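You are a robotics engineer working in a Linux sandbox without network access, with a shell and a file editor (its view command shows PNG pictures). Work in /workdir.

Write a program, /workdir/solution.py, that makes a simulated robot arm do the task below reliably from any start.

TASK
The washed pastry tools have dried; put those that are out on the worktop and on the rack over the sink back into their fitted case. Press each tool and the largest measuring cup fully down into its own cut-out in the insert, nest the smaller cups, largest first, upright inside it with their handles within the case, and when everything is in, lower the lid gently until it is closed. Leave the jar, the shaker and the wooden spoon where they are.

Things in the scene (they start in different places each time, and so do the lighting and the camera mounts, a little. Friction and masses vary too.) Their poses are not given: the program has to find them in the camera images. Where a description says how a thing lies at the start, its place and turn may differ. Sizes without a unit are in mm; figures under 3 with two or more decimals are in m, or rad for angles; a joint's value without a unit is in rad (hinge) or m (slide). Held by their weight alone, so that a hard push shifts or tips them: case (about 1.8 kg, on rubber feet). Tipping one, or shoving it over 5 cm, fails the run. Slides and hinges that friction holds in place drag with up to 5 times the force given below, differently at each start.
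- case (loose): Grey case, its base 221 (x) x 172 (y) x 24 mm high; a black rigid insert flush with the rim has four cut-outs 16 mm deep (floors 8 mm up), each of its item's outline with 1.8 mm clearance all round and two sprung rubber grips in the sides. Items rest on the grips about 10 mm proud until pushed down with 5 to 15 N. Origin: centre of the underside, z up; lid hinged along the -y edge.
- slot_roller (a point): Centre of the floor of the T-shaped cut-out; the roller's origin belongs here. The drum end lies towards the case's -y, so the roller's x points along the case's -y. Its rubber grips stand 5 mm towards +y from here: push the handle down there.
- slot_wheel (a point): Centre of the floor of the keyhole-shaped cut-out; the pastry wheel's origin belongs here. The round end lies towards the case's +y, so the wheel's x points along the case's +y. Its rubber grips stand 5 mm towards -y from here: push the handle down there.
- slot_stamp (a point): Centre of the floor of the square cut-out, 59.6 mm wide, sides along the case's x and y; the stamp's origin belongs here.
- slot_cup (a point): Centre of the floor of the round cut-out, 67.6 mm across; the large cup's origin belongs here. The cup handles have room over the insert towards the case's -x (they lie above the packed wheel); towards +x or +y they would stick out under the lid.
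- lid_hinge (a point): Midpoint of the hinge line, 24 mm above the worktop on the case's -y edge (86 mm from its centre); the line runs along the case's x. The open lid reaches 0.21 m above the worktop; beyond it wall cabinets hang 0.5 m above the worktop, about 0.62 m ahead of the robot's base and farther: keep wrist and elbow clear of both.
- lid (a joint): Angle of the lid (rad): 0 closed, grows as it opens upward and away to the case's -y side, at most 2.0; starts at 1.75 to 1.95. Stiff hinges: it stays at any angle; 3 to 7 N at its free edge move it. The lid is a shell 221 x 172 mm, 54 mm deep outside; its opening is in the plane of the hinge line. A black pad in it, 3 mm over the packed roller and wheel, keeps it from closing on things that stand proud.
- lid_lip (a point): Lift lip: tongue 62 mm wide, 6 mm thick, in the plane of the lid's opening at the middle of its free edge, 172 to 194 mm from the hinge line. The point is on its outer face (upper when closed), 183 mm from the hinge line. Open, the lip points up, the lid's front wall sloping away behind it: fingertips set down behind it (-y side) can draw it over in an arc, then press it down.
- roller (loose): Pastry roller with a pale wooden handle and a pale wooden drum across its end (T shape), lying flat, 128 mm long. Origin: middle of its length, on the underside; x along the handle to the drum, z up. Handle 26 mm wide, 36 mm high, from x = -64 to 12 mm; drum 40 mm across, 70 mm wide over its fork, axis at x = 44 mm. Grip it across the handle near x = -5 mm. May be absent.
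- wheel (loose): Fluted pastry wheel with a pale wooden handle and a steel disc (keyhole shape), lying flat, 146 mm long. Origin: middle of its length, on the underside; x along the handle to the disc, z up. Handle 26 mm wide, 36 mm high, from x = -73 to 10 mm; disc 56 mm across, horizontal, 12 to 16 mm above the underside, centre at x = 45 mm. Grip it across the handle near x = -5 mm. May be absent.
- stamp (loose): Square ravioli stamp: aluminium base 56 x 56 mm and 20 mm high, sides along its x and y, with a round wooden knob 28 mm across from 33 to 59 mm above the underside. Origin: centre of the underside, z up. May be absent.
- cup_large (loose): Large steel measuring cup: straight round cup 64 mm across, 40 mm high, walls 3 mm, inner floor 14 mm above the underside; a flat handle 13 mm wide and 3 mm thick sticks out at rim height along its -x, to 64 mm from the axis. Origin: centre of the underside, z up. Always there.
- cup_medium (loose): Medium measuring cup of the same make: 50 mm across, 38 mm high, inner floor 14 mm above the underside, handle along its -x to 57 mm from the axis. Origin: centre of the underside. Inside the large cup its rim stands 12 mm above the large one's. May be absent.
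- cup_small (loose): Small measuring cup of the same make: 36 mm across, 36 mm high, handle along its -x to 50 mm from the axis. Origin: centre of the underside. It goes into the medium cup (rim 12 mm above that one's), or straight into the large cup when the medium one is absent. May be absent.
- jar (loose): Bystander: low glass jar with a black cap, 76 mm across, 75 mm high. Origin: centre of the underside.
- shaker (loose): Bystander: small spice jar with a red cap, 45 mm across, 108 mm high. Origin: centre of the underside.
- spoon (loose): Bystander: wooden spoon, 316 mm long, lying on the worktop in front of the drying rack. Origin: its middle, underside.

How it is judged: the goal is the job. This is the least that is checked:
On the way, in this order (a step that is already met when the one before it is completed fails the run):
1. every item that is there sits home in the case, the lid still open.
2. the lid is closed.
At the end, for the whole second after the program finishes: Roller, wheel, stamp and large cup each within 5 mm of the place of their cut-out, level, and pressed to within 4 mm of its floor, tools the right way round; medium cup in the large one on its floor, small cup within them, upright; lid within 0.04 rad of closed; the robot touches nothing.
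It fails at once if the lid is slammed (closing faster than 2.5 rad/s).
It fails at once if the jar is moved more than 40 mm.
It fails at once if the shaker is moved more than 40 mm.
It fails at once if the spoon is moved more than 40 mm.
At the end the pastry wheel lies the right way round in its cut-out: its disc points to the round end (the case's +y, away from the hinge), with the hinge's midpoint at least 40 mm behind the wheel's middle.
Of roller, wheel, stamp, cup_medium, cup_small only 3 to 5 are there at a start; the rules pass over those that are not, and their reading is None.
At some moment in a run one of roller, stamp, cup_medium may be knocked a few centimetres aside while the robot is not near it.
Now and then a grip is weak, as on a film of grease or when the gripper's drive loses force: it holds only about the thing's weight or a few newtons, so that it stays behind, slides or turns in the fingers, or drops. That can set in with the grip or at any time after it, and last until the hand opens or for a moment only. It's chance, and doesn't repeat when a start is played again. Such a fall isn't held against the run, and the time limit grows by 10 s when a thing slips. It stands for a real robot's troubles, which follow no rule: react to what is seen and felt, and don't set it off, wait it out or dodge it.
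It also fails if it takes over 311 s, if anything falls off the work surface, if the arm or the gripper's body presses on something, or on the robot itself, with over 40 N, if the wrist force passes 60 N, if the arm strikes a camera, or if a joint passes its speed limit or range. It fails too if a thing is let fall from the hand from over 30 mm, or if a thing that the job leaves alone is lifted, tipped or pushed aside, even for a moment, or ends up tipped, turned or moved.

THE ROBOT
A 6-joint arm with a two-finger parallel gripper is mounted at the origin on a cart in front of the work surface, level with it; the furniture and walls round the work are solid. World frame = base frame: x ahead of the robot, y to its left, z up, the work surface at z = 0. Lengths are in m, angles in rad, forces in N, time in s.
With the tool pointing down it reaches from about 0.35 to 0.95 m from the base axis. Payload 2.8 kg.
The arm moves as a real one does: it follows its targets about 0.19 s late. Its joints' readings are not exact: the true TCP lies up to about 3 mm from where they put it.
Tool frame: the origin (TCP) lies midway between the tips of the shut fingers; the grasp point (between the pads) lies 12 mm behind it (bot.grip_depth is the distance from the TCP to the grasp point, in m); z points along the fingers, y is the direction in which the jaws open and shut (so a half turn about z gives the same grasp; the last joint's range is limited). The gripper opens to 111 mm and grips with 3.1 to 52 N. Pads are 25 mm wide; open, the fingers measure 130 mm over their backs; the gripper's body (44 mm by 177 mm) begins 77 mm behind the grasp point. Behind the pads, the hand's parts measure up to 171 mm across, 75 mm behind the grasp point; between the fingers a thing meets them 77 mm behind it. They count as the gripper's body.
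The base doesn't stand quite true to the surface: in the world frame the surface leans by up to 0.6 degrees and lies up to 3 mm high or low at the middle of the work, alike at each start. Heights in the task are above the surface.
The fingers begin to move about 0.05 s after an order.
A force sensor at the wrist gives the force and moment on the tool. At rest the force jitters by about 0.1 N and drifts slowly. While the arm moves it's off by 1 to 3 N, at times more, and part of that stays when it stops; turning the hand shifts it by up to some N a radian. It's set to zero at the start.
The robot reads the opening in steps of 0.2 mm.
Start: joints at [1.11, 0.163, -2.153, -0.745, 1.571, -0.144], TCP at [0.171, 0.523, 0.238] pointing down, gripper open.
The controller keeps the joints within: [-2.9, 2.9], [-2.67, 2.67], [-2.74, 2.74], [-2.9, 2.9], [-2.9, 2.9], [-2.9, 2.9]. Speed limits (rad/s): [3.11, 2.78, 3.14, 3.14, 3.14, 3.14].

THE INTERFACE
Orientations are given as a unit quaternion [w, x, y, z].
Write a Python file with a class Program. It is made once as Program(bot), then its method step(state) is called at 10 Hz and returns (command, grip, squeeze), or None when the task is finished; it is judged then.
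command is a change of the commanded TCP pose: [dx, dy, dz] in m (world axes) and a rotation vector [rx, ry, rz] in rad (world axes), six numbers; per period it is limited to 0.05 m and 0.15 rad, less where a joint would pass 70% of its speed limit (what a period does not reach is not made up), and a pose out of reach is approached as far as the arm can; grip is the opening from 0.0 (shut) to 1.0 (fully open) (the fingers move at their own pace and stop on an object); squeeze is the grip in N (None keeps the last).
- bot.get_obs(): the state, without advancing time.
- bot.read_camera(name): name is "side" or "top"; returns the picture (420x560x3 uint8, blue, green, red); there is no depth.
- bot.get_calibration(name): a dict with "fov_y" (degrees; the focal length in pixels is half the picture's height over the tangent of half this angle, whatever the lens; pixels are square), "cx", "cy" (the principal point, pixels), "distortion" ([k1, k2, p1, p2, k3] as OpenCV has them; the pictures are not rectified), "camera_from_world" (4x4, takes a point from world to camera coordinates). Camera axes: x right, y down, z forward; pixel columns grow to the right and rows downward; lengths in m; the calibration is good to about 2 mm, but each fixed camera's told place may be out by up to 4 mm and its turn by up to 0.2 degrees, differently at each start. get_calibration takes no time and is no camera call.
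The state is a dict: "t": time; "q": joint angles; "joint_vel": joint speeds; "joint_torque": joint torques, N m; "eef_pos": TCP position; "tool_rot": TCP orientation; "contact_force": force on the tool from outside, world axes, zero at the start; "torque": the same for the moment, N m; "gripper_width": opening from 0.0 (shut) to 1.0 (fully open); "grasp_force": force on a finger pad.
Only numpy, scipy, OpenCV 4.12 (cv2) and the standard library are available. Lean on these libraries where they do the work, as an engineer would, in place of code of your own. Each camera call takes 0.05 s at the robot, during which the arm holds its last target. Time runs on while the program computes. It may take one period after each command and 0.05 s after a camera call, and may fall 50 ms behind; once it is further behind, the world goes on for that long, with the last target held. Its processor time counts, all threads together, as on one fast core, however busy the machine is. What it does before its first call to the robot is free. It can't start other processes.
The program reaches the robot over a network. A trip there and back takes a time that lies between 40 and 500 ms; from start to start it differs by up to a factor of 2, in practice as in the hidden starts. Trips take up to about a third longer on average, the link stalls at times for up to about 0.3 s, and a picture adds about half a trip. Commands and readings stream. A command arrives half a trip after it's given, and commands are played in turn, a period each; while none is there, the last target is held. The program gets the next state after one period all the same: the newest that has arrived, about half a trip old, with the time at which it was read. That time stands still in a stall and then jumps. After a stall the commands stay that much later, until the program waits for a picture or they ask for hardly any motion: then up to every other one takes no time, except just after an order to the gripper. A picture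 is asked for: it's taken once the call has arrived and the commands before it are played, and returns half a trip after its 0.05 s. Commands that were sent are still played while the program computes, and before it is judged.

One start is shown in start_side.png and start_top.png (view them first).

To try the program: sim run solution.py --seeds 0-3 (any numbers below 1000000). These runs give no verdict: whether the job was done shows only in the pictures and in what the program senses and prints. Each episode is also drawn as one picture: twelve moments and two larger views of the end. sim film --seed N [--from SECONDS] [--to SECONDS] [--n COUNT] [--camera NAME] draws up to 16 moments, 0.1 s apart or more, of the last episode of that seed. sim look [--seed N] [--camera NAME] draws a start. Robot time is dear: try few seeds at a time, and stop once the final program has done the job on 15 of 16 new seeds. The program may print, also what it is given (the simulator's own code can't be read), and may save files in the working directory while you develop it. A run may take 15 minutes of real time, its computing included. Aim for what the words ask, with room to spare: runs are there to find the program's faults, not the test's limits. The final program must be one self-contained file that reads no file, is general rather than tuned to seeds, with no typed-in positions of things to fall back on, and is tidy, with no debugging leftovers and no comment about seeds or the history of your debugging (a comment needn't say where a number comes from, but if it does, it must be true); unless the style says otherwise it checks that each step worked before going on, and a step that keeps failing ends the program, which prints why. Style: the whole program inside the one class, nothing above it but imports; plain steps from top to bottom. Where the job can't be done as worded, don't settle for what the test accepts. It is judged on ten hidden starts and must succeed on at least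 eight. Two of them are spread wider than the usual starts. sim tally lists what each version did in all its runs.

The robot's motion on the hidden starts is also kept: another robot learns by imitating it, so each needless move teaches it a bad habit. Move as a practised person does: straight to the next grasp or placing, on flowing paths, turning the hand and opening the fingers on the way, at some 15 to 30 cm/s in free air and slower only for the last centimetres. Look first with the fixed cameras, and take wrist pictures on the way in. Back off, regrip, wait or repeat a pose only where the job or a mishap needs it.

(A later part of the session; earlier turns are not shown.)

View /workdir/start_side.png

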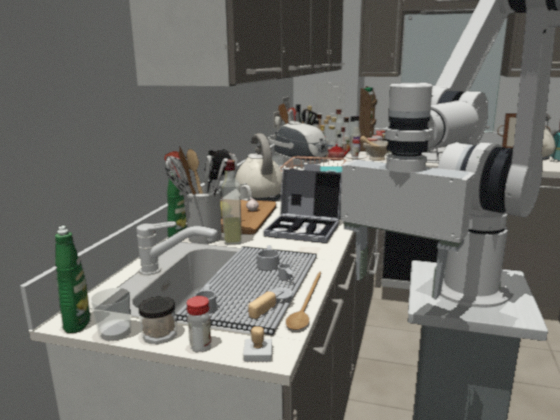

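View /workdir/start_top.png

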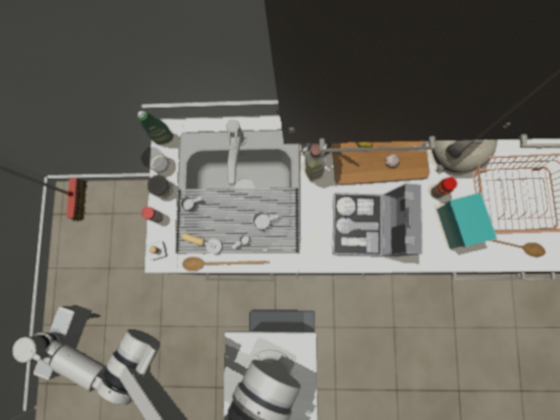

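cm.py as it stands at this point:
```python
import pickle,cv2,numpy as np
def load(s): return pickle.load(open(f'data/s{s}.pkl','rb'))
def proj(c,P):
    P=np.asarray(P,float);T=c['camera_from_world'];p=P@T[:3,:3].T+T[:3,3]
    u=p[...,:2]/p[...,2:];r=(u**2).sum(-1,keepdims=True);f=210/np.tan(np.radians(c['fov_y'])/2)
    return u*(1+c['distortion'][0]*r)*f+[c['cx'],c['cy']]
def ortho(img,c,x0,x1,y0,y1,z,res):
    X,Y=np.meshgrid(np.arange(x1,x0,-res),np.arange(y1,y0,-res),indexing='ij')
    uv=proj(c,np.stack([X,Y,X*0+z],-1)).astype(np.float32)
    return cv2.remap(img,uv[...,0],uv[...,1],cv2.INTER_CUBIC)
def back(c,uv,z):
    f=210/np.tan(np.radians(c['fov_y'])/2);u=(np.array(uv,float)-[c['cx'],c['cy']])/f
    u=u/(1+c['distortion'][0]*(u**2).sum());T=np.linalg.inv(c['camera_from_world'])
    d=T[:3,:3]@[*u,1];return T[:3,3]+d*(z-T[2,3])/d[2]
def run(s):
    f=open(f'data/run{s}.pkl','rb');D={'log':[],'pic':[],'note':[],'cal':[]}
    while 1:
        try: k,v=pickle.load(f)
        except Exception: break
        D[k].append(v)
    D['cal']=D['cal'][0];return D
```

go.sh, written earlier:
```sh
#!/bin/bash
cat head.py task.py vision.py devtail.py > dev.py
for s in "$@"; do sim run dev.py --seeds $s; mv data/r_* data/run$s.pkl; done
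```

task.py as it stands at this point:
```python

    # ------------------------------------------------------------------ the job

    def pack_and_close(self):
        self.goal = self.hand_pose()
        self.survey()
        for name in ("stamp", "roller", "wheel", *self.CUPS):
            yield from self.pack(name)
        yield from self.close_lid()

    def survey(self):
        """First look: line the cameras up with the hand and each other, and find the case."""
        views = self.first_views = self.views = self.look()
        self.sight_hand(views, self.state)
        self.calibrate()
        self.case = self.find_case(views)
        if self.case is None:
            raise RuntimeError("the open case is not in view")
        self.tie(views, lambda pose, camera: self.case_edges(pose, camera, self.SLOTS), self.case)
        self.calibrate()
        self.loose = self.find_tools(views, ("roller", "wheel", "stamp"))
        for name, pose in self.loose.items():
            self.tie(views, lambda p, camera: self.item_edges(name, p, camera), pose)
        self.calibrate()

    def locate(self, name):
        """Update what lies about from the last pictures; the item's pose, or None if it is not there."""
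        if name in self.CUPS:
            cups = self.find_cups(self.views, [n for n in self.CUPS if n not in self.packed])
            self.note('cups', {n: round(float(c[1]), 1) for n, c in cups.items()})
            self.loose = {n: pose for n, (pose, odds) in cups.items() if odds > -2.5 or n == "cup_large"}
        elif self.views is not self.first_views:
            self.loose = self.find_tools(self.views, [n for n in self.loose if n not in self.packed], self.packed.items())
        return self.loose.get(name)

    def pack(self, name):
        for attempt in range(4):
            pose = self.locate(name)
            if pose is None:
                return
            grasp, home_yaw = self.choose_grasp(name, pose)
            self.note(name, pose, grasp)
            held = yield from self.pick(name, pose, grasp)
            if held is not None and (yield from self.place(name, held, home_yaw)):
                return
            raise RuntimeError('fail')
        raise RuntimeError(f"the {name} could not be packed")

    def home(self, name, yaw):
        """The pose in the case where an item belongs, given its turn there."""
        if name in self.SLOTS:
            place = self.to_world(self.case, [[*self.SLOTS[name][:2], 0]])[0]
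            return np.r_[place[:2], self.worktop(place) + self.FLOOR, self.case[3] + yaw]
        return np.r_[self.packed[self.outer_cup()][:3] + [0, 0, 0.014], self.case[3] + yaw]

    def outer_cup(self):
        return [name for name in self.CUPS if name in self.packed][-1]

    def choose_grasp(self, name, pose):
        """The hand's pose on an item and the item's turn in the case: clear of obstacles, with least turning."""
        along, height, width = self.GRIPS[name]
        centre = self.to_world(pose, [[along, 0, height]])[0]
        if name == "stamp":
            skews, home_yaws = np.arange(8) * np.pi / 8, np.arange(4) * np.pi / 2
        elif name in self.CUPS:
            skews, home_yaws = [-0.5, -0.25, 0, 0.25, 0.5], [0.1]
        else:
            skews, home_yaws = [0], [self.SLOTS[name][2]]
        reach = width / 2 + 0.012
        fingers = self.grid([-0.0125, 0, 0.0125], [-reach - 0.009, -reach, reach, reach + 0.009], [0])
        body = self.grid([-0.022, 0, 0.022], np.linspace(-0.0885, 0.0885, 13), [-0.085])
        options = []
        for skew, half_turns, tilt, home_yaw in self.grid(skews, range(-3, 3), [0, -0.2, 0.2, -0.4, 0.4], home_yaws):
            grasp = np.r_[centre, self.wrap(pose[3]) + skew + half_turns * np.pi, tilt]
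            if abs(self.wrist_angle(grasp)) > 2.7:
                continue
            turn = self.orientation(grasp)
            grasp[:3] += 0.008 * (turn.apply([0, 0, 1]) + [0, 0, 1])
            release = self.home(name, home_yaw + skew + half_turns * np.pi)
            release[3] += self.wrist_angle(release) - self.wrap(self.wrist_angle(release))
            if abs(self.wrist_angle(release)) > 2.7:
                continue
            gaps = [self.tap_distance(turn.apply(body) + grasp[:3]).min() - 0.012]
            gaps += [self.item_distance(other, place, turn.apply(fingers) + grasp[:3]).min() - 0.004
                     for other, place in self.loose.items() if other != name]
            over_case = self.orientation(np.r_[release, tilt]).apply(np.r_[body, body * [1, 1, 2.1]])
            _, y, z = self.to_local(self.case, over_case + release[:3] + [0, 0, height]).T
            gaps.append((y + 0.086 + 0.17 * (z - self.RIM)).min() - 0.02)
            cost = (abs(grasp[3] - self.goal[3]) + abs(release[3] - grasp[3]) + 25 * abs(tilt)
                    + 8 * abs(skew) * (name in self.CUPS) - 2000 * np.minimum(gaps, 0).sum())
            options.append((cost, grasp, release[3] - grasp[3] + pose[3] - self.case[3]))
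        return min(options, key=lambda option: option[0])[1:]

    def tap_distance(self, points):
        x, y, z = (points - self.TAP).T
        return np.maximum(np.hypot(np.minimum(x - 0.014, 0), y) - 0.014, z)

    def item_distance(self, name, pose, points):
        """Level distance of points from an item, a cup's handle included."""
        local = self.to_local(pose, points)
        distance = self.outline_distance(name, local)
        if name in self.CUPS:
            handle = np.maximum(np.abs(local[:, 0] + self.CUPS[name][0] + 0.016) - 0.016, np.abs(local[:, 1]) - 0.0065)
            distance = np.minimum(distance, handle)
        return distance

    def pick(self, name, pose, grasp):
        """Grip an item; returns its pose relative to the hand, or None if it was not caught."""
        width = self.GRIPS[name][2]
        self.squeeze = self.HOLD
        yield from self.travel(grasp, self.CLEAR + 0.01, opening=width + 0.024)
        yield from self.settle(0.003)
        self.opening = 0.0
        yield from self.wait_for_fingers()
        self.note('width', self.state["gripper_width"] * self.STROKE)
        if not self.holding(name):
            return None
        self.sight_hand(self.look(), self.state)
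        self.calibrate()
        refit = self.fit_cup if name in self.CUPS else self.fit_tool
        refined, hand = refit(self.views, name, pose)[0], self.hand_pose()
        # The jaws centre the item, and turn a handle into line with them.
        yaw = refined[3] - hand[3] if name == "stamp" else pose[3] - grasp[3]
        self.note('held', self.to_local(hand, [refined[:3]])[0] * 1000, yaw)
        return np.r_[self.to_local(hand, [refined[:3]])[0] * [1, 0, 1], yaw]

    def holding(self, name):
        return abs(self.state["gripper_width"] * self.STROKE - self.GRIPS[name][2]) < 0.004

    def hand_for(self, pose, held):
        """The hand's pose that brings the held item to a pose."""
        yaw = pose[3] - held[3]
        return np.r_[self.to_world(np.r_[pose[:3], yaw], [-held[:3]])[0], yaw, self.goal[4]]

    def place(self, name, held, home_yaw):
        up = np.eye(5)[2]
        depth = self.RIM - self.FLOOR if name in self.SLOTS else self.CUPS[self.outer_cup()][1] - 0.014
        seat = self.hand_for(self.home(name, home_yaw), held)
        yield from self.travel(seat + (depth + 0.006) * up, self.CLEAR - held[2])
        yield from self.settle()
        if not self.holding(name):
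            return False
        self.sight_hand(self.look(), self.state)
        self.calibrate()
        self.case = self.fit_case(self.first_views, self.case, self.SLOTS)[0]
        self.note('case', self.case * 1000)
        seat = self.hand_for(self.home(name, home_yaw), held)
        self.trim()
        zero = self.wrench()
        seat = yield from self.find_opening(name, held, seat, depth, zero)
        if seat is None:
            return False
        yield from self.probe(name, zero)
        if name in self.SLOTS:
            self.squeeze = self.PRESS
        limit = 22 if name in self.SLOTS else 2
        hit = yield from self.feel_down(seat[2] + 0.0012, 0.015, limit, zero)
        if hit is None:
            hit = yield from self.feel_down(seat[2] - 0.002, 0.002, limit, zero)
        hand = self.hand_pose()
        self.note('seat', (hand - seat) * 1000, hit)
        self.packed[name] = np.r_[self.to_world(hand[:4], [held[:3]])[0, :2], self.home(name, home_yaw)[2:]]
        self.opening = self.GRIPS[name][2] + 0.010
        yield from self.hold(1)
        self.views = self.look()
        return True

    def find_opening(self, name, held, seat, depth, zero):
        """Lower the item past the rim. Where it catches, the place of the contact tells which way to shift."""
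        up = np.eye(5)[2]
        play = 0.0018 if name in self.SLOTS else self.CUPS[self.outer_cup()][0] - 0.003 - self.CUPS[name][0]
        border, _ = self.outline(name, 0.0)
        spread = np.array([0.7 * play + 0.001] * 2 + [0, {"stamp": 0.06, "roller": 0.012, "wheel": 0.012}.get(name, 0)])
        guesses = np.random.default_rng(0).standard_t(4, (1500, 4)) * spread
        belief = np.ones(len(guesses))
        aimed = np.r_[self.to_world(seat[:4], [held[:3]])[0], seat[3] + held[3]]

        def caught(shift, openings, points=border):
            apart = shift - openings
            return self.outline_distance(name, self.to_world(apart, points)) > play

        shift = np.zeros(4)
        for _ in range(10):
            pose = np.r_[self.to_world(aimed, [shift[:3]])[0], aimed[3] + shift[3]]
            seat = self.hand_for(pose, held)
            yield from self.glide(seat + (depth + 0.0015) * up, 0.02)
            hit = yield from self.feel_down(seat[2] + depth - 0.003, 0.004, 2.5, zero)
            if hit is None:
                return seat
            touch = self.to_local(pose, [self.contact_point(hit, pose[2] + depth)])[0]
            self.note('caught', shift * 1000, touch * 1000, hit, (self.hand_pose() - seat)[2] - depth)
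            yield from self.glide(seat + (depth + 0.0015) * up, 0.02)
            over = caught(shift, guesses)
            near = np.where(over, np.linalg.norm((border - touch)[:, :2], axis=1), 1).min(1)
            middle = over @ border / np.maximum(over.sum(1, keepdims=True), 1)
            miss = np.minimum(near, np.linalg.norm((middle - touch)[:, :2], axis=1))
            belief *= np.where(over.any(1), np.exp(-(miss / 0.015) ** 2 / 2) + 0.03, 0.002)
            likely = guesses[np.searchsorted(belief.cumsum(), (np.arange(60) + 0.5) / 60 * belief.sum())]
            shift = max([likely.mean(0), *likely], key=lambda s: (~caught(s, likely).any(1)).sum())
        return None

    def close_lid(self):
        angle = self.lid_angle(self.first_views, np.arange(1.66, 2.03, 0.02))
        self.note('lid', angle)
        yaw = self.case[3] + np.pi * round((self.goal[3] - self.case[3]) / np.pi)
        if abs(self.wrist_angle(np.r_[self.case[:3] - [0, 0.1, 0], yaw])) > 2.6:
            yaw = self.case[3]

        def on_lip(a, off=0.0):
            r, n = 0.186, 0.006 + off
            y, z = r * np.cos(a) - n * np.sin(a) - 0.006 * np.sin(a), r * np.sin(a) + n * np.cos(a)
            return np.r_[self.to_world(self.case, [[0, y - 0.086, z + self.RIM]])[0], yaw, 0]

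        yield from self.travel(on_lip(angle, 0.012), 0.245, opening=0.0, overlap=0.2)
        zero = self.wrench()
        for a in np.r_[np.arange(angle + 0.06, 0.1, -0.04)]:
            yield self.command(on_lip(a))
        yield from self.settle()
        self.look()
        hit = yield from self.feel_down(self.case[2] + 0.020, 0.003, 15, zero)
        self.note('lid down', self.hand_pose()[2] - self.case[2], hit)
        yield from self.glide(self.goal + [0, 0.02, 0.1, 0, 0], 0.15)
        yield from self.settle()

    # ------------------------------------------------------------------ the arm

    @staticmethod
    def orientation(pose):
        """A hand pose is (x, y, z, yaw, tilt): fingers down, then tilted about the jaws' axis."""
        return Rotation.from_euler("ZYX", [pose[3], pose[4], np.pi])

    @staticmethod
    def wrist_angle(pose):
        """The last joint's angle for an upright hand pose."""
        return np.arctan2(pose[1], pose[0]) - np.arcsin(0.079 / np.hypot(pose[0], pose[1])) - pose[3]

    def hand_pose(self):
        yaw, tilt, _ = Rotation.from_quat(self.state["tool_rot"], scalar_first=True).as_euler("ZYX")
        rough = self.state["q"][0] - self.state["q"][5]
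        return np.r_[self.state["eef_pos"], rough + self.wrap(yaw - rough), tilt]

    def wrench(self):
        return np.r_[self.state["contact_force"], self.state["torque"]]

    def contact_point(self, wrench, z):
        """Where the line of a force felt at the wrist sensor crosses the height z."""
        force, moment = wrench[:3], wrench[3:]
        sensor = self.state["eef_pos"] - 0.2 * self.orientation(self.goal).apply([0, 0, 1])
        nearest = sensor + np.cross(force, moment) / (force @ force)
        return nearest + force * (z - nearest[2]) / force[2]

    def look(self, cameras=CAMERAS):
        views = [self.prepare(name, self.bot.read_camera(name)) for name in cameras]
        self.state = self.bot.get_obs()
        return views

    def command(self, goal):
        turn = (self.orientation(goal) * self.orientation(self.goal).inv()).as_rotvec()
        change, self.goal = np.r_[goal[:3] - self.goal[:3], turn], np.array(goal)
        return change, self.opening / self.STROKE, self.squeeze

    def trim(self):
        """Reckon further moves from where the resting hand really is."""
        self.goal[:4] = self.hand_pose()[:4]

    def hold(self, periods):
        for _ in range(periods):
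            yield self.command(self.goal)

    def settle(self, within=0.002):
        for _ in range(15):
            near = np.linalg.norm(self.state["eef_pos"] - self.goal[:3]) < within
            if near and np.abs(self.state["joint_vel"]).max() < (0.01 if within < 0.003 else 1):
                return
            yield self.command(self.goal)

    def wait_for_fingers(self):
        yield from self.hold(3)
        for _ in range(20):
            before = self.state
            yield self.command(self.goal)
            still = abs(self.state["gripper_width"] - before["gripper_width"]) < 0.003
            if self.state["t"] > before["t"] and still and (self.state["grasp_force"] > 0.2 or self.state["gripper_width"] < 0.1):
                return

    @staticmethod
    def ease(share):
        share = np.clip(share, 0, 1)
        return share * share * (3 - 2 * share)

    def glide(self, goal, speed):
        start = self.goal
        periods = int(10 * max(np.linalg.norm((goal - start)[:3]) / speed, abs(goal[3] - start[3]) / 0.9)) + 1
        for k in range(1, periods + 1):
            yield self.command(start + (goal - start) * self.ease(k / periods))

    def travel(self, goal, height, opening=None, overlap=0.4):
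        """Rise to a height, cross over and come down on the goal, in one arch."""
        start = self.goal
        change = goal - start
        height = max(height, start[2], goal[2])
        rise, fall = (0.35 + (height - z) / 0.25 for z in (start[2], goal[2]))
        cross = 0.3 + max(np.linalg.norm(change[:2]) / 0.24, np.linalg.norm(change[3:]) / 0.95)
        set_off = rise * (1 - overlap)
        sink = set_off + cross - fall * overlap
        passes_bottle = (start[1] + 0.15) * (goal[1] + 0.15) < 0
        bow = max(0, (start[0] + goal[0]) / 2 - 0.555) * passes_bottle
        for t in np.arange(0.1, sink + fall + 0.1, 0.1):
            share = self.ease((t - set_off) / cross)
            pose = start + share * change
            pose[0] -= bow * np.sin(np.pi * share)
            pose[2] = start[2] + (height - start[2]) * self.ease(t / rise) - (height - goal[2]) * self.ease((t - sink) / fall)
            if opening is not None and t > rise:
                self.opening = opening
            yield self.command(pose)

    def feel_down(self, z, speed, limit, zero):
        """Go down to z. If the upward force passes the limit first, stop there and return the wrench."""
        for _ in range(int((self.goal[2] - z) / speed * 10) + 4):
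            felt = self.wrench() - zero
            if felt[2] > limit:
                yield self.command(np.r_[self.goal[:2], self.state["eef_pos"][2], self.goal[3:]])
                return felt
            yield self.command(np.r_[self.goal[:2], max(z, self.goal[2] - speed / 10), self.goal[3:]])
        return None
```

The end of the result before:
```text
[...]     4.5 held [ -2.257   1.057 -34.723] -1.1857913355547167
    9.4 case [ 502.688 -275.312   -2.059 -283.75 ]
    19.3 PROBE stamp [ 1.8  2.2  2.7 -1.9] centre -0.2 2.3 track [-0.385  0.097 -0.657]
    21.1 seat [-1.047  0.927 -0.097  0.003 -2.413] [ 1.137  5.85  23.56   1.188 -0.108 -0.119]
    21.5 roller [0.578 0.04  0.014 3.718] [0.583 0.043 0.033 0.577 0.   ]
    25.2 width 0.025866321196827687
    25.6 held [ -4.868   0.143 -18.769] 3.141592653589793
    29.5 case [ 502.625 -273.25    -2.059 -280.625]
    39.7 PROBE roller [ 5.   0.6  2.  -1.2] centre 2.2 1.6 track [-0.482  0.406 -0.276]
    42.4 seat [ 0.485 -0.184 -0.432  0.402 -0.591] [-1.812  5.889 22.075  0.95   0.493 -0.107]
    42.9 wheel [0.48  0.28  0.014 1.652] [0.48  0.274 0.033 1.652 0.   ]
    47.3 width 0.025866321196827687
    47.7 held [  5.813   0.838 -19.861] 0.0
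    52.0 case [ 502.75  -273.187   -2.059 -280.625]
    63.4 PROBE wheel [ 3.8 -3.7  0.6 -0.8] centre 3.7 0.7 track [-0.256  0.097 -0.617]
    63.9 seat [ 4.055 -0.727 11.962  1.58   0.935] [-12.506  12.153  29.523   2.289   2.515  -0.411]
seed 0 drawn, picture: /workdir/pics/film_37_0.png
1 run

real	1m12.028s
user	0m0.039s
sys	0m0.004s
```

```bash
cd /workdir; cat > lg.py <<'E'
from cm import *
import sys
np.set_printoptions(suppress=True,linewidth=200)
D=run(sys.argv[1]);k=int(sys.argv[4]) if len(sys.argv)>4 else 1
for l in [l for l in D['log'] if float(sys.argv[2])<=l['t']<=float(sys.argv[3])][::k]:
    print('%.2f'%l['t'],(l['goal'][:3]*1e3).round(1),(l['eef_pos']*1e3).round(1),l['contact_force'].round(1),l['torque'].round(2),'w%.1f g%.1f'%(l['gripper_width']*111,l['grasp_force']))
E
python3 lg.py 0 9.2 12.5; echo; python3 lg.py 0 18.9 22;echo; python3 lg.py 0 51.9 58.5
```

View /workdir/pics/film_37_0.png

```text
9.57 [ 559.  -320.5   61.2] [ 559.8 -322.1   64.1] [-0.1 -0.1 -1.5] [-0.01  0.01  0.01] w27.6 g14.0
9.67 [ 558.5 -319.5   59.2] [ 559.8 -322.1   64.2] [-0.4 -0.3 -1.6] [-0.01  0.02  0.  ] w27.6 g14.0
9.77 [ 558.3 -319.    58.3] [ 560.  -322.3   64.1] [-0.3 -0.  -1.4] [0.01 0.   0.01] w27.6 g14.0
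9.86 [ 558.3 -319.    57.9] [ 560.2 -322.4   63.2] [-0.4 -0.2 -1.6] [-0.01 -0.    0.01] w27.6 g14.0
9.96 [ 558.3 -319.    57.5] [ 560.5 -322.6   62. ] [-0.2 -0.2 -1.7] [-0.03 -0.    0.01] w27.6 g14.0
10.07 [ 558.3 -319.    57.1] [ 559.3 -321.7   59.7] [ 0.1  0.6 -2.1] [ 0.01 -0.    0.01] w27.6 g14.0
10.17 [ 558.3 -319.    56.7] [ 558.2 -320.9   58.2] [-0.2  0.7 -1.7] [0.02 0.   0.  ] w27.6 g14.0
10.26 [ 558.3 -319.    56.3] [ 557.9 -320.6   57.6] [-0.1  0.1 -1.8] [-0.01 -0.   -0.  ] w27.6 g14.0
10.36 [ 558.3 -319.    55.9] [ 557.7 -320.5   57.2] [ 0.3 -0.4 -1.6] [ 0.02 -0.01 -0.01] w27.6 g14.0
10.47 [ 558.3 -319.    55.5] [ 557.5 -320.4   56.7] [ 0.5  0.4 -1.5] [-0.01  0.   -0.01] w27.6 g14.0
10.57 [ 558.3 -319.    55.1] [ 557.4 -320.3   56.1] [ 0.  -0.2 -1.6] [-0. -0.  0.] w27.6 g14.0
10.67 [ 558.3 -319.    54.7] [ 557.4 -320.2   55.6] [ 0.5 -0.1 -1.2] [0.   0.01 0.  ] w27.6 g14.0
10.77 [ 558.3 -319.    54.3] [ 557.3 -320.2   55.2] [-0.1  0.  -1.2] [-0.   -0.    0.01] w27.6 g14.0
10.86 [ 558.3 -319.    53.9] [ 557.4 -320.1   54.8] [-0.1 -0.4 -1.4] [-0.02  0.01  0.  ] w27.6 g14.0
10.96 [ 558.3 -319.    53.8] [ 557.7 -319.5   54.4] [ 0.4  0.1 -1.9] [ 0.02 -0.    0.  ] w27.6 g14.0
11.06 [ 558.3 -319.    53.8] [ 557.9 -319.1   54. ] [ 0.4 -0.1 -1.7] [-0.01  0.01 -0.  ] w27.6 g14.0
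11.17 [ 558.3 -319.    53.8] [ 557.9 -319.    53.5] [-0.5  0.1 -1.9] [-0.   -0.01  0.  ] w27.6 g14.0
11.27 [ 558.3 -319.    53.8] [ 557.9 -318.9   53.2] [-0.1 -0.  -1.8] [-0.02  0.01  0.  ] w27.6 g14.0
11.37 [ 558.3 -319.    53.8] [ 557.9 -318.9   53.1] [-0.4 -0.  -1.8] [-0.01  0.    0.01] w27.6 g14.0
11.47 [ 558.3 -319.    53.8] [ 557.9 -318.9   53.2] [-0.3 -0.  -2.1] [ 0.    0.01 -0.  ] w27.6 g14.0
11.56 [ 558.3 -319.    53.8] [ 557.9 -318.9   53.2] [-0.2 -0.2 -1.8] [-0.   -0.01  0.  ] w27.6 g14.0
11.66 [ 558.3 -319.    53.8] [ 557.9 -318.9   53.2] [-0.1 -0.1 -1.8] [-0.    0.01 -0.01] w27.6 g14.0
11.77 [ 558.5 -319.1   53.8] [ 557.9 -318.9   53.2] [-0.1 -0.1 -2. ] [-0.   -0.01 -0.01] w27.6 g14.0
11.87 [ 558.7 -319.2   53.8] [ 557.9 -319.    53.2] [-0.3 -0.2 -1.7] [-0.   -0.   -0.01] w27.6 g14.0
11.96 [ 558.9 -319.2   53.8] [ 557.9 -319.    53.2] [-0.1 -0.  -1.9] [-0.01  0.01  0.02] w27.6 g14.0
12.06 [ 559.1 -319.3   53.8] [ 557.9 -319.    53.2] [ 0.   0.1 -1.9] [ 0.01 -0.    0.01] w27.6 g14.0
12.17 [ 559.3 -319.3   53.8] [ 557.9 -318.9   53.2] [-0.2 -0.  -1.9] [-0.02  0.01 -0.01] w27.6 g14.0
12.27 [ 559.5 -319.4   53.8] [ 557.9 -319.    53.2] [-0.2 -0.4 -1.9] [0.01 0.01 0.  ] w27.6 g14.0
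12.37 [ 559.7 -319.4   53.8] [ 557.9 -318.9   53.1] [ 0.2  0.  -1.8] [-0.02 -0.01  0.01] w27.6 g14.0
12.47 [ 559.9 -319.5   53.8] [ 557.7 -318.8   52.4] [-0.2  0.5 -1.8] [0.   0.   0.01] w27.6 g14.0

18.97 [ 558.3 -319.    53.8] [ 558.1 -318.8   53.4] [-0.2  0.2 -2. ] [-0.01  0.01  0.  ] w27.6 g14.0
19.07 [ 558.3 -319.    53.8] [ 558.1 -318.8   53.3] [ 0. -0. -2.] [-0.01  0.01 -0.  ] w27.6 g14.0
19.17 [ 558.3 -319.    53.8] [ 558.1 -318.9   53.4] [ 0.3  0.1 -1.9] [ 0.   -0.   -0.01] w27.6 g14.0
19.27 [ 558.3 -319.    52.3] [ 558.1 -318.9   53.4] [ 0.1  0.  -2. ] [-0.   -0.03 -0.01] w27.6 g14.0
19.37 [ 558.3 -319.    50.8] [ 558.1 -318.9   53.4] [-0.1 -0.1 -1.9] [-0.01 -0.   -0.01] w27.6 g14.0
19.46 [ 558.3 -319.    49.3] [ 558.  -318.9   53.3] [-0.1  0.1 -1.6] [-0.02 -0.02 -0.02] w27.4 g28.0
19.57 [ 558.3 -319.    47.8] [ 557.6 -318.5   51.9] [ 0.5 -0.2 -1.6] [-0.01 -0.03 -0.01] w27.4 g28.0
19.67 [ 558.3 -319.    46.3] [ 557.1 -318.2   50. ] [ 2.1 -0.2  4.1] [-0.13 -0.36  0.  ] w27.4 g28.0
19.76 [ 558.3 -319.    44.8] [ 557.2 -318.1   49.1] [ 5.3 -1.6  9. ] [-0.32 -0.94  0.01] w27.4 g28.0
19.87 [ 558.3 -319.    43.3] [ 557.2 -318.2   47.9] [ 5.6 -2.9  7.2] [-0.47 -1.15  0.01] w27.4 g28.0
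19.96 [ 558.3 -319.    42. ] [ 556.9 -318.    46.1] [ 6.6 -2.9  5.1] [-0.61 -1.39  0.04] w27.4 g28.0
20.07 [ 558.3 -319.    42. ] [ 556.7 -317.8   44.1] [ 7.5 -2.5  2.7] [-0.58 -1.54  0.02] w27.4 g28.0
20.16 [ 558.3 -319.    42. ] [ 556.6 -317.7   42.6] [ 7.4 -2.8  3.4] [-0.54 -1.56  0.02] w27.4 g28.0
20.27 [ 558.3 -319.    42. ] [ 556.5 -317.6   41. ] [ 7.2 -2.7  4.1] [-0.51 -1.58 -0.  ] w27.4 g28.0
20.37 [ 558.3 -319.    41.8] [ 556.9 -317.9   40.8] [ 5.3  1.4 14.2] [ 0.29 -1.09 -0.07] w27.4 g28.0
20.47 [ 558.3 -319.    41.6] [ 557.  -317.9   40.9] [ 5.6  1.5 12.7] [ 0.32 -1.12 -0.08] w27.4 g28.0
20.57 [ 558.3 -319.    41.4] [ 557.  -317.9   40.9] [ 5.7  1.6 11.9] [ 0.31 -1.13 -0.08] w27.4 g28.0
20.66 [ 558.3 -319.    41.2] [ 556.9 -317.9   40.8] [ 5.8  1.6 11. ] [ 0.31 -1.16 -0.08] w27.4 g28.0
20.77 [ 558.3 -319.    41. ] [ 557.  -317.9   40.8] [ 5.3  2.1 13.4] [ 0.41 -1.06 -0.09] w27.4 g28.0
20.87 [ 558.3 -319.    40.8] [ 557.2 -318.    40.8] [ 2.3  4.8 20. ] [ 0.98 -0.41 -0.1 ] w27.4 g28.0
20.97 [ 558.3 -319.    40.8] [ 557.2 -318.    40.8] [ 1.   5.8 21.8] [ 1.19 -0.11 -0.12] w27.4 g28.0
21.07 [ 558.3 -319.    40.8] [ 557.3 -318.1   40.7] [-0.7  7.1 24.6] [ 1.45  0.22 -0.08] w27.4 g28.0
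21.16 [ 558.3 -319.    45.2] [ 557.3 -318.2   40.7] [-2.2  8.3 27.2] [ 1.7   0.57 -0.1 ] w27.4 g27.9
21.81 [ 558.3 -319.    56.3] [ 556.4 -317.7   38.1] [ 0.1  0.4 -0.2] [-0.01  0.01 -0.01] w38.0 g0.0
21.91 [ 558.3 -319.    70.3] [ 557.2 -318.4   38.9] [ 0.1 -0.1  0.4] [-0.  0.  0.] w38.0 g0.0

52.11 [ 496.7 -277.5   44.6] [ 496.8 -277.7   48.4] [-0.   0.4 -1.7] [-0.02 -0.    0.02] w25.9 g14.0
52.20 [ 496.7 -277.5   43.3] [ 496.7 -277.6   48. ] [-0.1  0.4 -2.1] [-0.01  0.01  0.  ] w25.9 g14.0
52.31 [ 496.7 -277.5   42.9] [ 496.6 -277.5   46.9] [-0.1 -0.3 -1.9] [-0.01  0.02 -0.  ] w25.9 g14.0
52.41 [ 496.7 -277.5   42.5] [ 496.5 -277.4   45.1] [-0.2 -0.4 -1.2] [-0.04  0.02  0.01] w25.9 g14.0
52.51 [ 496.7 -277.5   42.1] [ 496.2 -277.1   43. ] [-0.1 -0.6 -1.6] [ 0.    0.01 -0.  ] w25.9 g14.0
52.60 [ 496.7 -277.5   41.7] [ 496.1 -277.1   42. ] [ 0.1 -0.  -1.7] [-0.04 -0.    0.01] w25.9 g14.0
52.71 [ 496.7 -277.5   41.3] [ 496.2 -277.1   41.8] [ 0.2  0.1 -1.7] [ 0.    0.01 -0.01] w25.9 g14.0
52.80 [ 496.7 -277.5   40.9] [ 496.8 -277.6   42. ] [ 0.3  0.3 -1.9] [-0.01 -0.02 -0.01] w25.9 g14.0
52.90 [ 496.7 -277.5   40.5] [ 496.8 -277.7   41.7] [ 0.1 -0.2 -1.6] [-0.01  0.   -0.01] w25.9 g14.0
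53.01 [ 496.7 -277.5   40.1] [ 496.7 -277.6   41.1] [-0.1  0.3 -1.5] [-0.01  0.01 -0.  ] w25.9 g14.0
53.11 [ 496.7 -277.5   39.7] [ 496.7 -277.6   40.6] [-0.3  0.3 -1.3] [ 0.   -0.    0.02] w25.9 g14.0
53.20 [ 496.7 -277.5   39.3] [ 496.7 -277.5   40.3] [ 0.1 -0.  -1.4] [-0.    0.02  0.01] w25.9 g14.0
53.30 [ 496.7 -277.5   38.9] [ 496.6 -277.6   39.8] [ 0.1  0.1 -1.4] [-0.01  0.    0.  ] w25.9 g14.0
53.41 [ 496.7 -277.5   38.8] [ 496.6 -277.5   39.4] [-0.1  0.4 -1.2] [-0.01  0.03  0.  ] w25.9 g14.0
53.51 [ 496.7 -277.5   38.8] [ 496.5 -277.5   38.9] [-0.   0.1 -1.5] [-0.01  0.   -0.01] w25.9 g14.0
53.61 [ 496.7 -277.5   38.8] [ 496.5 -277.4   38.5] [-0.1  0.2 -1.6] [-0.01  0.   -0.01] w25.9 g14.0
53.71 [ 496.7 -277.5   38.8] [ 496.4 -277.4   38.2] [-0.3  0.2 -1.7] [-0.01  0.03 -0.01] w25.9 g14.0
53.81 [ 496.7 -277.5   38.8] [ 496.5 -277.4   38.2] [-0.2  0.1 -1.8] [-0.02  0.02 -0.01] w25.9 g14.0
53.90 [ 496.7 -277.5   38.8] [ 496.5 -277.4   38.2] [-0.1 -0.1 -1.4] [-0.01  0.   -0.01] w25.9 g14.0
54.01 [ 496.7 -277.5   38.8] [ 496.4 -277.4   38.2] [-0.2  0.  -1.5] [-0.01  0.02  0.01] w25.9 g14.0
54.10 [ 496.7 -277.5   38.8] [ 496.5 -277.4   38.2] [-0.1  0.3 -1.6] [-0.01  0.01  0.01] w25.9 g14.0
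54.20 [ 496.9 -277.6   38.8] [ 496.5 -277.4   38.2] [-0.  -0.  -1.5] [-0.02  0.02 -0.  ] w25.9 g14.0
54.31 [ 497.1 -277.6   38.8] [ 496.5 -277.4   38.2] [-0.2 -0.  -1.3] [-0.01  0.02  0.01] w25.9 g14.0
54.41 [ 497.3 -277.7   38.8] [ 496.5 -277.4   38.2] [-0.3 -0.1 -1.4] [-0.03  0.02  0.02] w25.9 g14.0
54.51 [ 497.5 -277.7   38.8] [ 496.5 -277.4   38.2] [ 0.1 -0.1 -1.4] [-0.01  0.02  0.  ] w25.9 g14.0
54.61 [ 497.7 -277.8   38.8] [ 496.5 -277.4   38.2] [-0.1  0.1 -1.5] [-0.    0.03 -0.01] w25.9 g14.0
54.71 [ 497.9 -277.8   38.8] [ 497.1 -277.9   38.6] [-0.5  0.5 -1.7] [-0.02  0.01  0.  ] w25.9 g14.0
54.80 [ 498.1 -277.9   38.8] [ 497.5 -278.2   38.8] [-0.2  0.1 -1.5] [-0.    0.02  0.  ] w25.9 g14.0
54.90 [ 498.3 -277.9   38.8] [ 497.7 -278.3   38.9] [-0.2  0.3 -1.6] [-0.01  0.03 -0.01] w25.9 g14.0
55.01 [ 498.4 -278.    38.8] [ 497.8 -278.4   38.7] [-0.6  0.1 -1.7] [-0.    0.03  0.01] w25.9 g14.0
55.11 [ 498.6 -278.1   38.8] [ 497.9 -278.5   38.4] [-0.2 -0.1 -1.6] [-0.    0.02  0.01] w25.9 g14.0
55.21 [ 498.8 -278.1   38.8] [ 498.  -278.8   38.6] [ 0.   0.2 -1.9] [0.01 0.02 0.  ] w25.9 g14.0
55.31 [ 499.  -278.2   38.8] [ 498.4 -279.    38.8] [-0.1  0.2 -1.7] [-0.    0.02 -0.01] w25.9 g14.0
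55.41 [ 499.2 -278.2   38.8] [ 498.4 -279.1   38.7] [-0.1  0.2 -1.4] [0.01 0.01 0.02] w25.9 g14.0
55.51 [ 499.4 -278.3   38.8] [ 498.3 -279.    38.4] [-0.1  0.2 -1.6] [ 0.01  0.03 -0.01] w25.9 g14.0
55.61 [ 499.6 -278.3   38.8] [ 498.4 -279.1   38.4] [-0.1  0.5 -1.7] [ 0.01  0.05 -0.01] w25.9 g14.0
55.70 [ 499.8 -278.4   38.8] [ 498.5 -279.1   38.4] [-0.4  0.4 -1. ] [ 0.01  0.09 -0.01] w25.9 g14.0
55.81 [ 500.  -278.4   38.8] [ 498.6 -279.2   38.4] [-0.8  0.6 -0.7] [ 0.05  0.14 -0.02] w25.9 g14.0
55.91 [ 500.2 -278.5   38.8] [ 498.7 -279.3   38.4] [-1.1  0.7  0. ] [ 0.07  0.23 -0.02] w25.9 g14.0
56.00 [ 500.4 -278.6   38.8] [ 498.9 -279.5   38.5] [-0.4  0.3  0.3] [ 0.02  0.07 -0.03] w25.9 g14.0
56.11 [ 500.6 -278.6   38.8] [ 499.4 -279.3   38.6] [-0.3 -0.1 -0.9] [-0.05  0.03 -0.01] w25.9 g14.0
56.20 [ 500.8 -278.7   38.8] [ 499.8 -278.9   38.6] [-0.8 -0.4 -1.1] [-0.07  0.13 -0.02] w25.9 g14.0
56.30 [ 496.7 -277.5   38.8] [ 500.1 -278.7   38.5] [-3.7  0.5  4. ] [ 0.09  0.69 -0.11] w25.9 g14.0
56.40 [ 496.7 -277.5   38.8] [ 500.2 -278.7   38.4] [-7.7  2.7 11. ] [ 0.53  1.54 -0.24] w25.9 g14.0
56.50 [ 496.7 -277.5   38.8] [ 500.2 -278.7   38.4] [-7.9  2.6 10.4] [ 0.52  1.59 -0.28] w25.9 g14.0
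56.60 [ 496.7 -277.5   38.8] [ 500.2 -278.7   38.4] [-7.9  2.8 10.4] [ 0.5   1.6  -0.26] w25.9 g14.0
56.71 [ 496.7 -277.5   38.8] [ 500.2 -278.7   38.4] [-8.   2.6 10.8] [ 0.51  1.59 -0.28] w25.9 g14.0
56.81 [ 496.7 -277.5   38.8] [ 500.1 -278.7   38.4] [-3.5 -0.9 10.6] [-0.24  0.57 -0.21] w25.9 g14.0
56.90 [ 496.7 -277.5   38.8] [ 500.1 -278.7   38.3] [-3.3 -0.9 10.8] [-0.23  0.58 -0.23] w25.9 g14.0
57.00 [ 496.7 -277.5   38.8] [ 500.1 -278.7   38.4] [-3.5 -0.9 10.7] [-0.25  0.56 -0.22] w25.9 g14.0
57.11 [ 496.5 -277.4   38.8] [ 500.1 -278.7   38.4] [-3.3 -1.  10.4] [-0.23  0.58 -0.21] w25.9 g14.0
57.20 [ 496.3 -277.4   38.8] [ 500.1 -278.7   38.3] [-3.4 -0.8 10.8] [-0.24  0.57 -0.21] w25.9 g14.0
57.31 [ 496.1 -277.3   38.8] [ 500.1 -278.7   38.4] [-3.3 -1.2 10.5] [-0.24  0.58 -0.22] w25.9 g14.0
57.41 [ 496.  -277.3   38.8] [ 500.1 -278.7   38.4] [-3.5 -0.8 10.6] [-0.23  0.56 -0.2 ] w25.9 g14.0
57.51 [ 496.7 -277.5   38.8] [ 500.  -278.5   38.4] [-0.6 -2.3  7.9] [-0.51 -0.03 -0.1 ] w25.9 g14.0
57.61 [ 496.7 -277.5   38.8] [ 499.8 -278.4   38.3] [ 0.7 -2.2  6.9] [-0.52 -0.3  -0.02] w25.9 g14.0
57.71 [ 496.7 -277.5   38.8] [ 499.8 -278.4   38.3] [ 1.  -2.1  7.1] [-0.47 -0.37  0.  ] w25.9 g14.0
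57.81 [ 496.7 -277.5   38.8] [ 499.8 -278.4   38.3] [ 1.  -2.   7.1] [-0.46 -0.34 -0.  ] w25.9 g14.0
57.90 [ 496.7 -277.5   38.8] [ 499.8 -278.4   38.3] [ 0.9 -2.   7. ] [-0.48 -0.36 -0.  ] w25.9 g14.0
58.01 [ 496.7 -277.5   38.8] [ 499.8 -278.4   38.4] [ 0.9 -1.9  7.1] [-0.48 -0.36 -0.01] w25.9 g14.0
58.10 [ 496.7 -277.5   38.8] [ 499.8 -278.4   38.4] [ 1.  -2.   7.2] [-0.46 -0.36 -0.  ] w25.9 g14.0
58.21 [ 496.7 -277.5   38.8] [ 499.8 -278.4   38.4] [ 0.9 -2.2  7.2] [-0.48 -0.39 -0.  ] w25.9 g14.0
58.30 [ 496.8 -277.3   38.8] [ 499.8 -278.4   38.3] [ 0.8 -2.   7. ] [-0.46 -0.37 -0.01] w25.9 g14.0
58.40 [ 496.8 -277.1   38.8] [ 499.8 -278.4   38.4] [ 0.8 -1.8  7.1] [-0.44 -0.36 -0.  ] w25.9 g14.0
```

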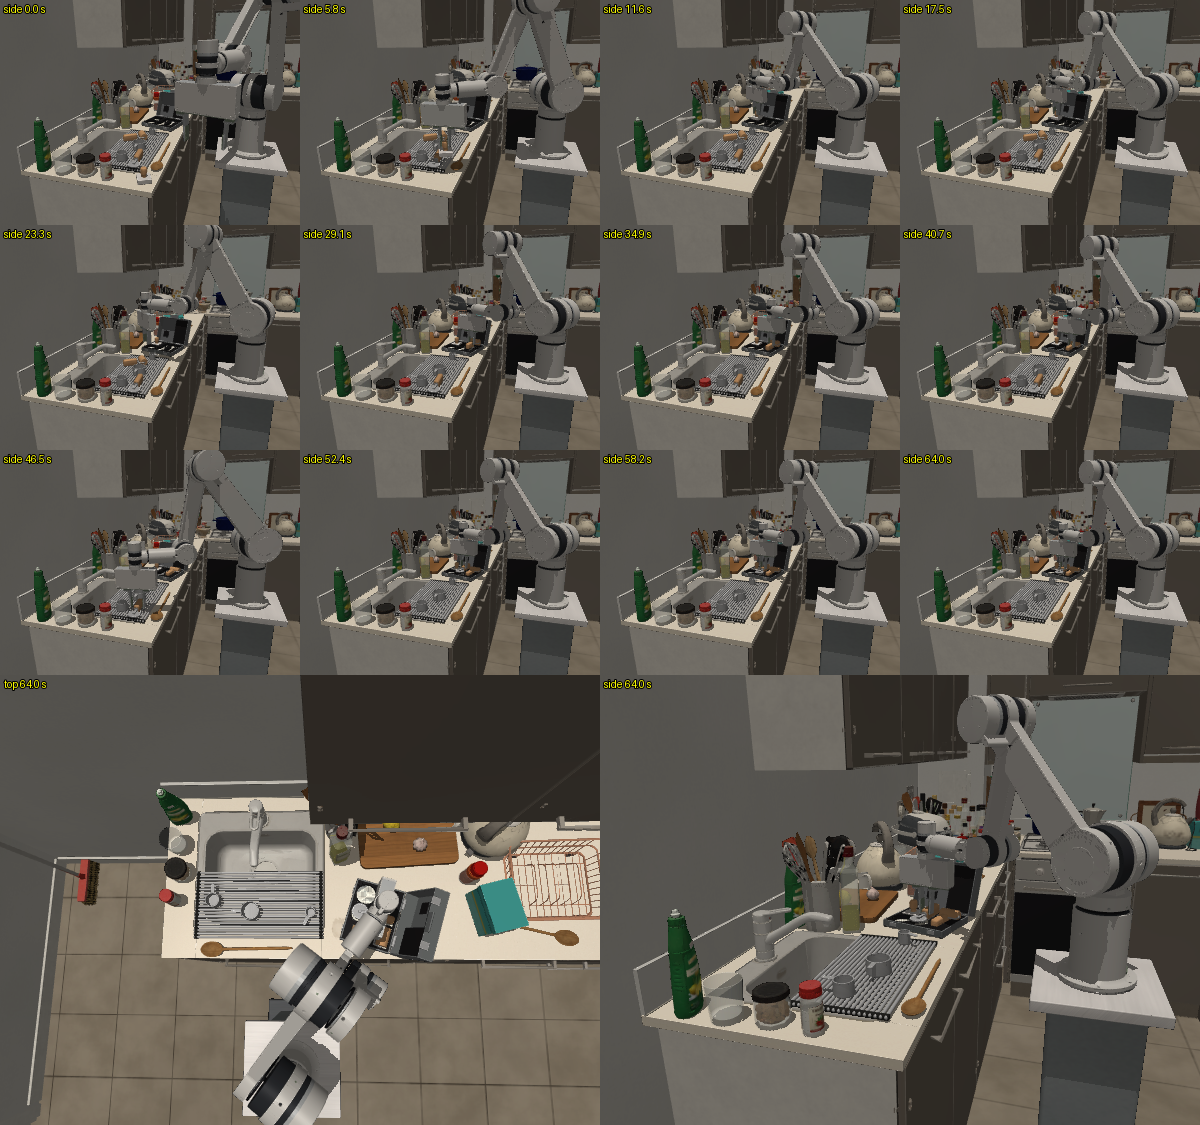

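```bash
cd /workdir; python3 - <<'E'
s=open('task.py').read()
s=s[:s.index("    def feel_down")]+'''    def feel_down(self, z, speed, limit, zero, linger=0):
        """Go down to z, giving way to side forces. If the upward force passes the limit, stop and return the wrench."""
        for _ in range(int(np.ceil((self.goal[2] - z) / speed * 10)) + linger):
            felt, goal = self.wrench() - zero, self.goal.copy()
            if felt[2] > limit or np.linalg.norm(felt[:3]) > 30:
                goal[2] = self.state["eef_pos"][2] + 0.001
                yield self.command(goal)
                return felt
            goal[:2] += np.clip(0.00004 * (felt[:2] - np.clip(felt[:2], -1, 1)), -0.0004, 0.0004)
            goal[2] = max(z, goal[2] - speed / 10)
            yield self.command(goal)
        return None
'''
s=s.replace("        yield from self.probe(name, zero)\n","").replace("0.004, 2.5, zero)","0.004, 2.5, zero, 1)")
s=s.replace('''        limit = 22 if name in self.SLOTS else 2
        hit = yield from self.feel_down(seat[2] + 0.0012, 0.015, limit, zero)
        if hit is None:
            hit = yield from self.feel_down(seat[2] - 0.002, 0.002, limit, zero)
''','''        speed, jam, floor = (0.009, 26, 16) if name in self.SLOTS else (0.025, 4, 2)
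        hit = yield from self.feel_down(seat[2] + 0.0012, speed, jam, zero)
        if hit is None:
            hit = yield from self.feel_down(seat[2] - 0.0035, 0.003, floor, zero, 4)
''').replace("        self.trim()\n","").replace("yield from self.hold(1)\n        self.views","yield from self.hold(1)\n        yield self.command(self.goal + 0.001 * up)\n        self.views").replace("0.003, 15, zero)","0.003, 15, zero, 4)")
open('task.py','w').write(s)
E
sed -i 's/14.0, 28.0/14.0, 20.0/' head.py; sed -i '/def probe/,$d' devtail.py; ./go.sh 0 1
```

```text
seed 0: stopped at 77.86 s: the program stopped with an error, or used up its computing time (77.86 s, 1.72 s of it while the program computed)
  peaks (forces smoothed over 0.04 s; joint_speed as a share of its limit): {'wrist_N': 32.26, 'joint_speed': 0.53}
  printed:
    Traceback (most recent call last):
      File "/workdir/dev.py", line 869, in step
        r = super().step(st); s.put('log', dict(st, goal=s.goal.copy(), op=s.opening, sq=s.squeeze)); return r
      File "/workdir/dev.py", line 53, in step
        return next(self.job, None)
      File "/workdir/dev.py", line 65, in pack_and_close
        yield from self.close_lid()
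      File "/workdir/dev.py", line 258, in close_lid
        angle = self.lid_angle(self.first_views, np.arange(1.66, 2.03, 0.02))
      File "/workdir/dev.py", line 849, in lid_angle
        scores.append(sum(self.edge_strength(v, self.model_edges(lid, self.case, v.name), self.case) for v in views))
                      ~~~^^^^^^^^^^^^^^^^^^^^^^^^^^^^^^^^^^^^^^^^^^^^^^^^^^^^^^^^^^^^^^^^^^^^^^^^^^^^^^^^^^^^^^^^^^^
      File "/workdir/dev.py", line 849, in <genexpr>
        scores.append(sum(self.edge_strength(v, self.model_edges(lid, self.case, v.name), self.case) for v in views))
                                                ~~~~~~~~~~~~~~~~^^^^^^^^^^^^^^^^^^^^^^^^
      File "/workdir/dev.py", line 490, in model_edges
        points.append(start[k] + span[k] * ((length.cumsum()[k] - along) / length[k])[:, None])
                      ~~~~~^^^
    IndexError: index 9 is out of bounds for axis 0 with size 9
    0.3 stamp [ 0.41   0.391 -0.002  0.463] [0.41  0.391 0.032 1.641 0.   ]
    4.3 width 0.02763495854361932
    4.6 held [ -2.079   0.938 -34.751] -1.1795427423600944
    9.7 case [ 502.875 -275.312   -2.059 -280.625]
    14.3 seat [ 0.367 -0.049 -0.127  0.554 -0.778] [-6.956  1.835 19.8    0.585  1.7    0.026]
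    14.8 roller [0.579 0.04  0.014 3.722] [0.583 0.043 0.033 0.58  0.   ]
    18.4 width 0.025866321196827687
    18.7 held [ -5.729   0.179 -20.568] 3.141592653589793
    22.3 case [ 502.688 -273.187   -2.059 -277.5  ]
    25.4 seat [ 0.663 -0.459  5.657 -0.081  1.544] [-1.924 -3.752 17.453 -0.427  0.247  0.054]
    26.1 wheel [0.48  0.281 0.014 1.649] [0.48  0.275 0.033 1.649 0.   ]
    30.5 width 0.025866321196827687
    31.0 held [  5.206   0.728 -20.548] -2.220446049250313e-16
    35.5 case [ 502.625 -272.937   -2.059 -278.125]
    40.0 seat [ 1.058 -0.336 -0.137 -0.489  0.025] [-5.639  4.4   17.299  1.071  1.029  0.139]
    40.5 cups {'cup_medium': 9.9, 'cup_large': 5.8, 'cup_small': 0.2}
    40.5 cup_large [ 0.516  0.143  0.014 -1.592] [ 0.516  0.143  0.036 -1.592  0.   ]
    45.9 width 0.0647763428262437
    46.3 held [  0.665  -0.384 -22.817] 0.0
    50.1 case [ 502.563 -273.25    -2.059 -278.75 ]
    53.2 seat [ 0.027 -3.058  4.834 -2.923 -6.41 ] [-18.818  -2.751  17.86   -0.549   3.574   0.043]
    53.8 cups {'cup_medium': 9.8, 'cup_small': 0.3}
    53.8 cup_medium [ 0.554  0.273  0.015 -3.142] [0.554 0.273 0.043 0.25  0.   ]
    57.9 width 0.04863752703677001
    58.2 held [ -0.172  -0.021 -29.693] -3.391592653589793
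    63.6 case [ 502.375 -273.187   -2.059 -281.25 ]
    66.4 seat [ 0.312  0.261  4.095 -0.075 -0.606] [-2.702  0.192  5.593  0.076  0.337 -0.005]
    67.0 cups {'cup_small': -0.1}
    67.0 cup_small [ 0.513 -0.065  0.014 -0.542] [ 0.513 -0.065  0.041 -0.542  0.   ]
    71.5 width 0.034488428262436914
    71.9 held [  0.19   -0.097 -27.91 ] 0.0
    74.6 case [ 502.375 -273.187   -2.059 -281.25 ]
    77.3 seat [ 0.296  0.391  2.092 -0.006 -1.904] [-1.679  0.797  5.021  0.141  0.266 -0.015]
seed 0 drawn, picture: /workdir/pics/film_38_0.png
1 run
seed 1: stopped at 56.56 s: the program stopped with an error, or used up its computing time (56.56 s, 1.7 s of it while the program computed)
  peaks (forces smoothed over 0.04 s; joint_speed as a share of its limit): {'wrist_N': 40.08, 'joint_speed': 0.33}
  printed:
    Traceback (most recent call last):
      File "/workdir/dev.py", line 869, in step
        r = super().step(st); s.put('log', dict(st, goal=s.goal.copy(), op=s.opening, sq=s.squeeze)); return r
      File "/workdir/dev.py", line 53, in step
        return next(self.job, None)
      File "/workdir/dev.py", line 65, in pack_and_close
        yield from self.close_lid()
      File "/workdir/dev.py", line 258, in close_lid
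        angle = self.lid_angle(self.first_views, np.arange(1.66, 2.03, 0.02))
      File "/workdir/dev.py", line 849, in lid_angle
        scores.append(sum(self.edge_strength(v, self.model_edges(lid, self.case, v.name), self.case) for v in views))
                      ~~~^^^^^^^^^^^^^^^^^^^^^^^^^^^^^^^^^^^^^^^^^^^^^^^^^^^^^^^^^^^^^^^^^^^^^^^^^^^^^^^^^^^^^^^^^^^
      File "/workdir/dev.py", line 849, in <genexpr>
        scores.append(sum(self.edge_strength(v, self.model_edges(lid, self.case, v.name), self.case) for v in views))
                                                ~~~~~~~~~~~~~~~~^^^^^^^^^^^^^^^^^^^^^^^^
      File "/workdir/dev.py", line 490, in model_edges
        points.append(start[k] + span[k] * ((length.cumsum()[k] - along) / length[k])[:, None])
                      ~~~~~^^^
    IndexError: index 9 is out of bounds for axis 0 with size 9
    0.3 stamp [ 0.483  0.395 -0.002  0.217] [0.483 0.395 0.032 1.395 0.   ]
    4.5 width 0.02763495854361932
    4.8 held [ -1.718   0.231 -34.855] -1.1807979620740594
    9.7 case [ 501.5   -300.625   -2.093   63.75 ]
    12.7 seat [ 1.393 -2.26   8.082 -0.069  7.507] [-1.404 -9.746 27.184 -1.883  0.475 -0.087]
    13.2 roller [0.455 0.216 0.014 4.754] [0.455 0.221 0.033 1.612 0.   ]
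    17.6 width 0.02608740086517664
    18.0 held [ -5.536   1.24  -20.386] 3.141592653589793
    22.1 case [ 500.875 -300.562   -2.093   69.375]
    25.3 seat [ 1.114 -1.759  5.026  0.246  6.614] [-12.013   2.275  29.528   0.64    2.398  -0.077]
    25.8 cups {'cup_large': 9.6, 'cup_small': 8.3, 'cup_medium': -4.8}
    25.8 cup_large [ 0.564  0.183  0.015 -2.392] [0.564 0.183 0.037 1.    0.   ]
    30.0 width 0.06344986481614996
    30.3 held [ -0.864   1.145 -23.929] -3.391592653589793
    36.0 case [ 500.625 -300.562   -2.093   66.875]
    37.4 caught [0. 0. 0. 0.] [ 2.296 19.658 16.   ] [-0.918  0.512  5.85   0.227  0.211  0.045] -0.0006131069017718607
    37.8 caught [ 0.428 -3.136  0.    -0.   ] [-1.02  31.427 16.   ] [-1.585  0.715 10.43   0.448  0.409  0.095] -0.0006497489240592513
    38.2 caught [ 0.515 -6.096 -0.     0.   ] [12.835  3.165 16.   ] [ 0.295  0.887  3.065  0.205 -0.116 -0.013] -0.0001576123759758838
    39.9 caught [-4.799 -1.65   0.    -0.   ] [-23.831   9.896  16.   ] [0.355 1.526 4.79  0.375 0.057 0.016] -0.0008231365617604944
    40.4 caught [-2.785 -5.285 -0.    -0.   ] [-3.032 31.668 16.   ] [-0.127  1.345  8.232  0.531  0.073  0.003] -0.0010327937568901102
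    40.9 caught [ 1.278 -9.301 -0.    -0.   ] [-68.275  -9.396  16.   ] [ 0.598 -0.37   2.811 -0.157  0.038  0.009] -0.001236291908230637
    42.5 caught [ 7.478 -0.973 -0.    -0.   ] [17.254 -8.862 16.   ] [-1.177 -0.446  6.462 -0.145  0.134  0.017] -0.0005768374686624805
    45.6 seat [1.054 0.883 8.784 0.935 3.639] [-9.648 13.771 25.045  2.626  1.782  0.294]
    46.1 cups {'cup_small': 8.4, 'cup_medium': -5.1}
    46.1 cups {'cup_small': 8.4, 'cup_medium': -5.1}
    46.1 cup_small [0.514 0.076 0.014 0.758] [ 0.514  0.076  0.041 -2.383  0.   ]
    49.8 width 0.03426734859408796
    50.1 held [  0.217   0.675 -27.991] 3.141592653589793
    53.3 case [ 500.562 -301.312   -2.093   66.875]
    56.0 seat [ 0.807 -0.077  3.736  0.033  0.249] [-0.981  0.189  3.202 -0.042  0.248 -0.005]
seed 1 drawn, picture: /workdir/pics/film_39_1.png
1 run
```

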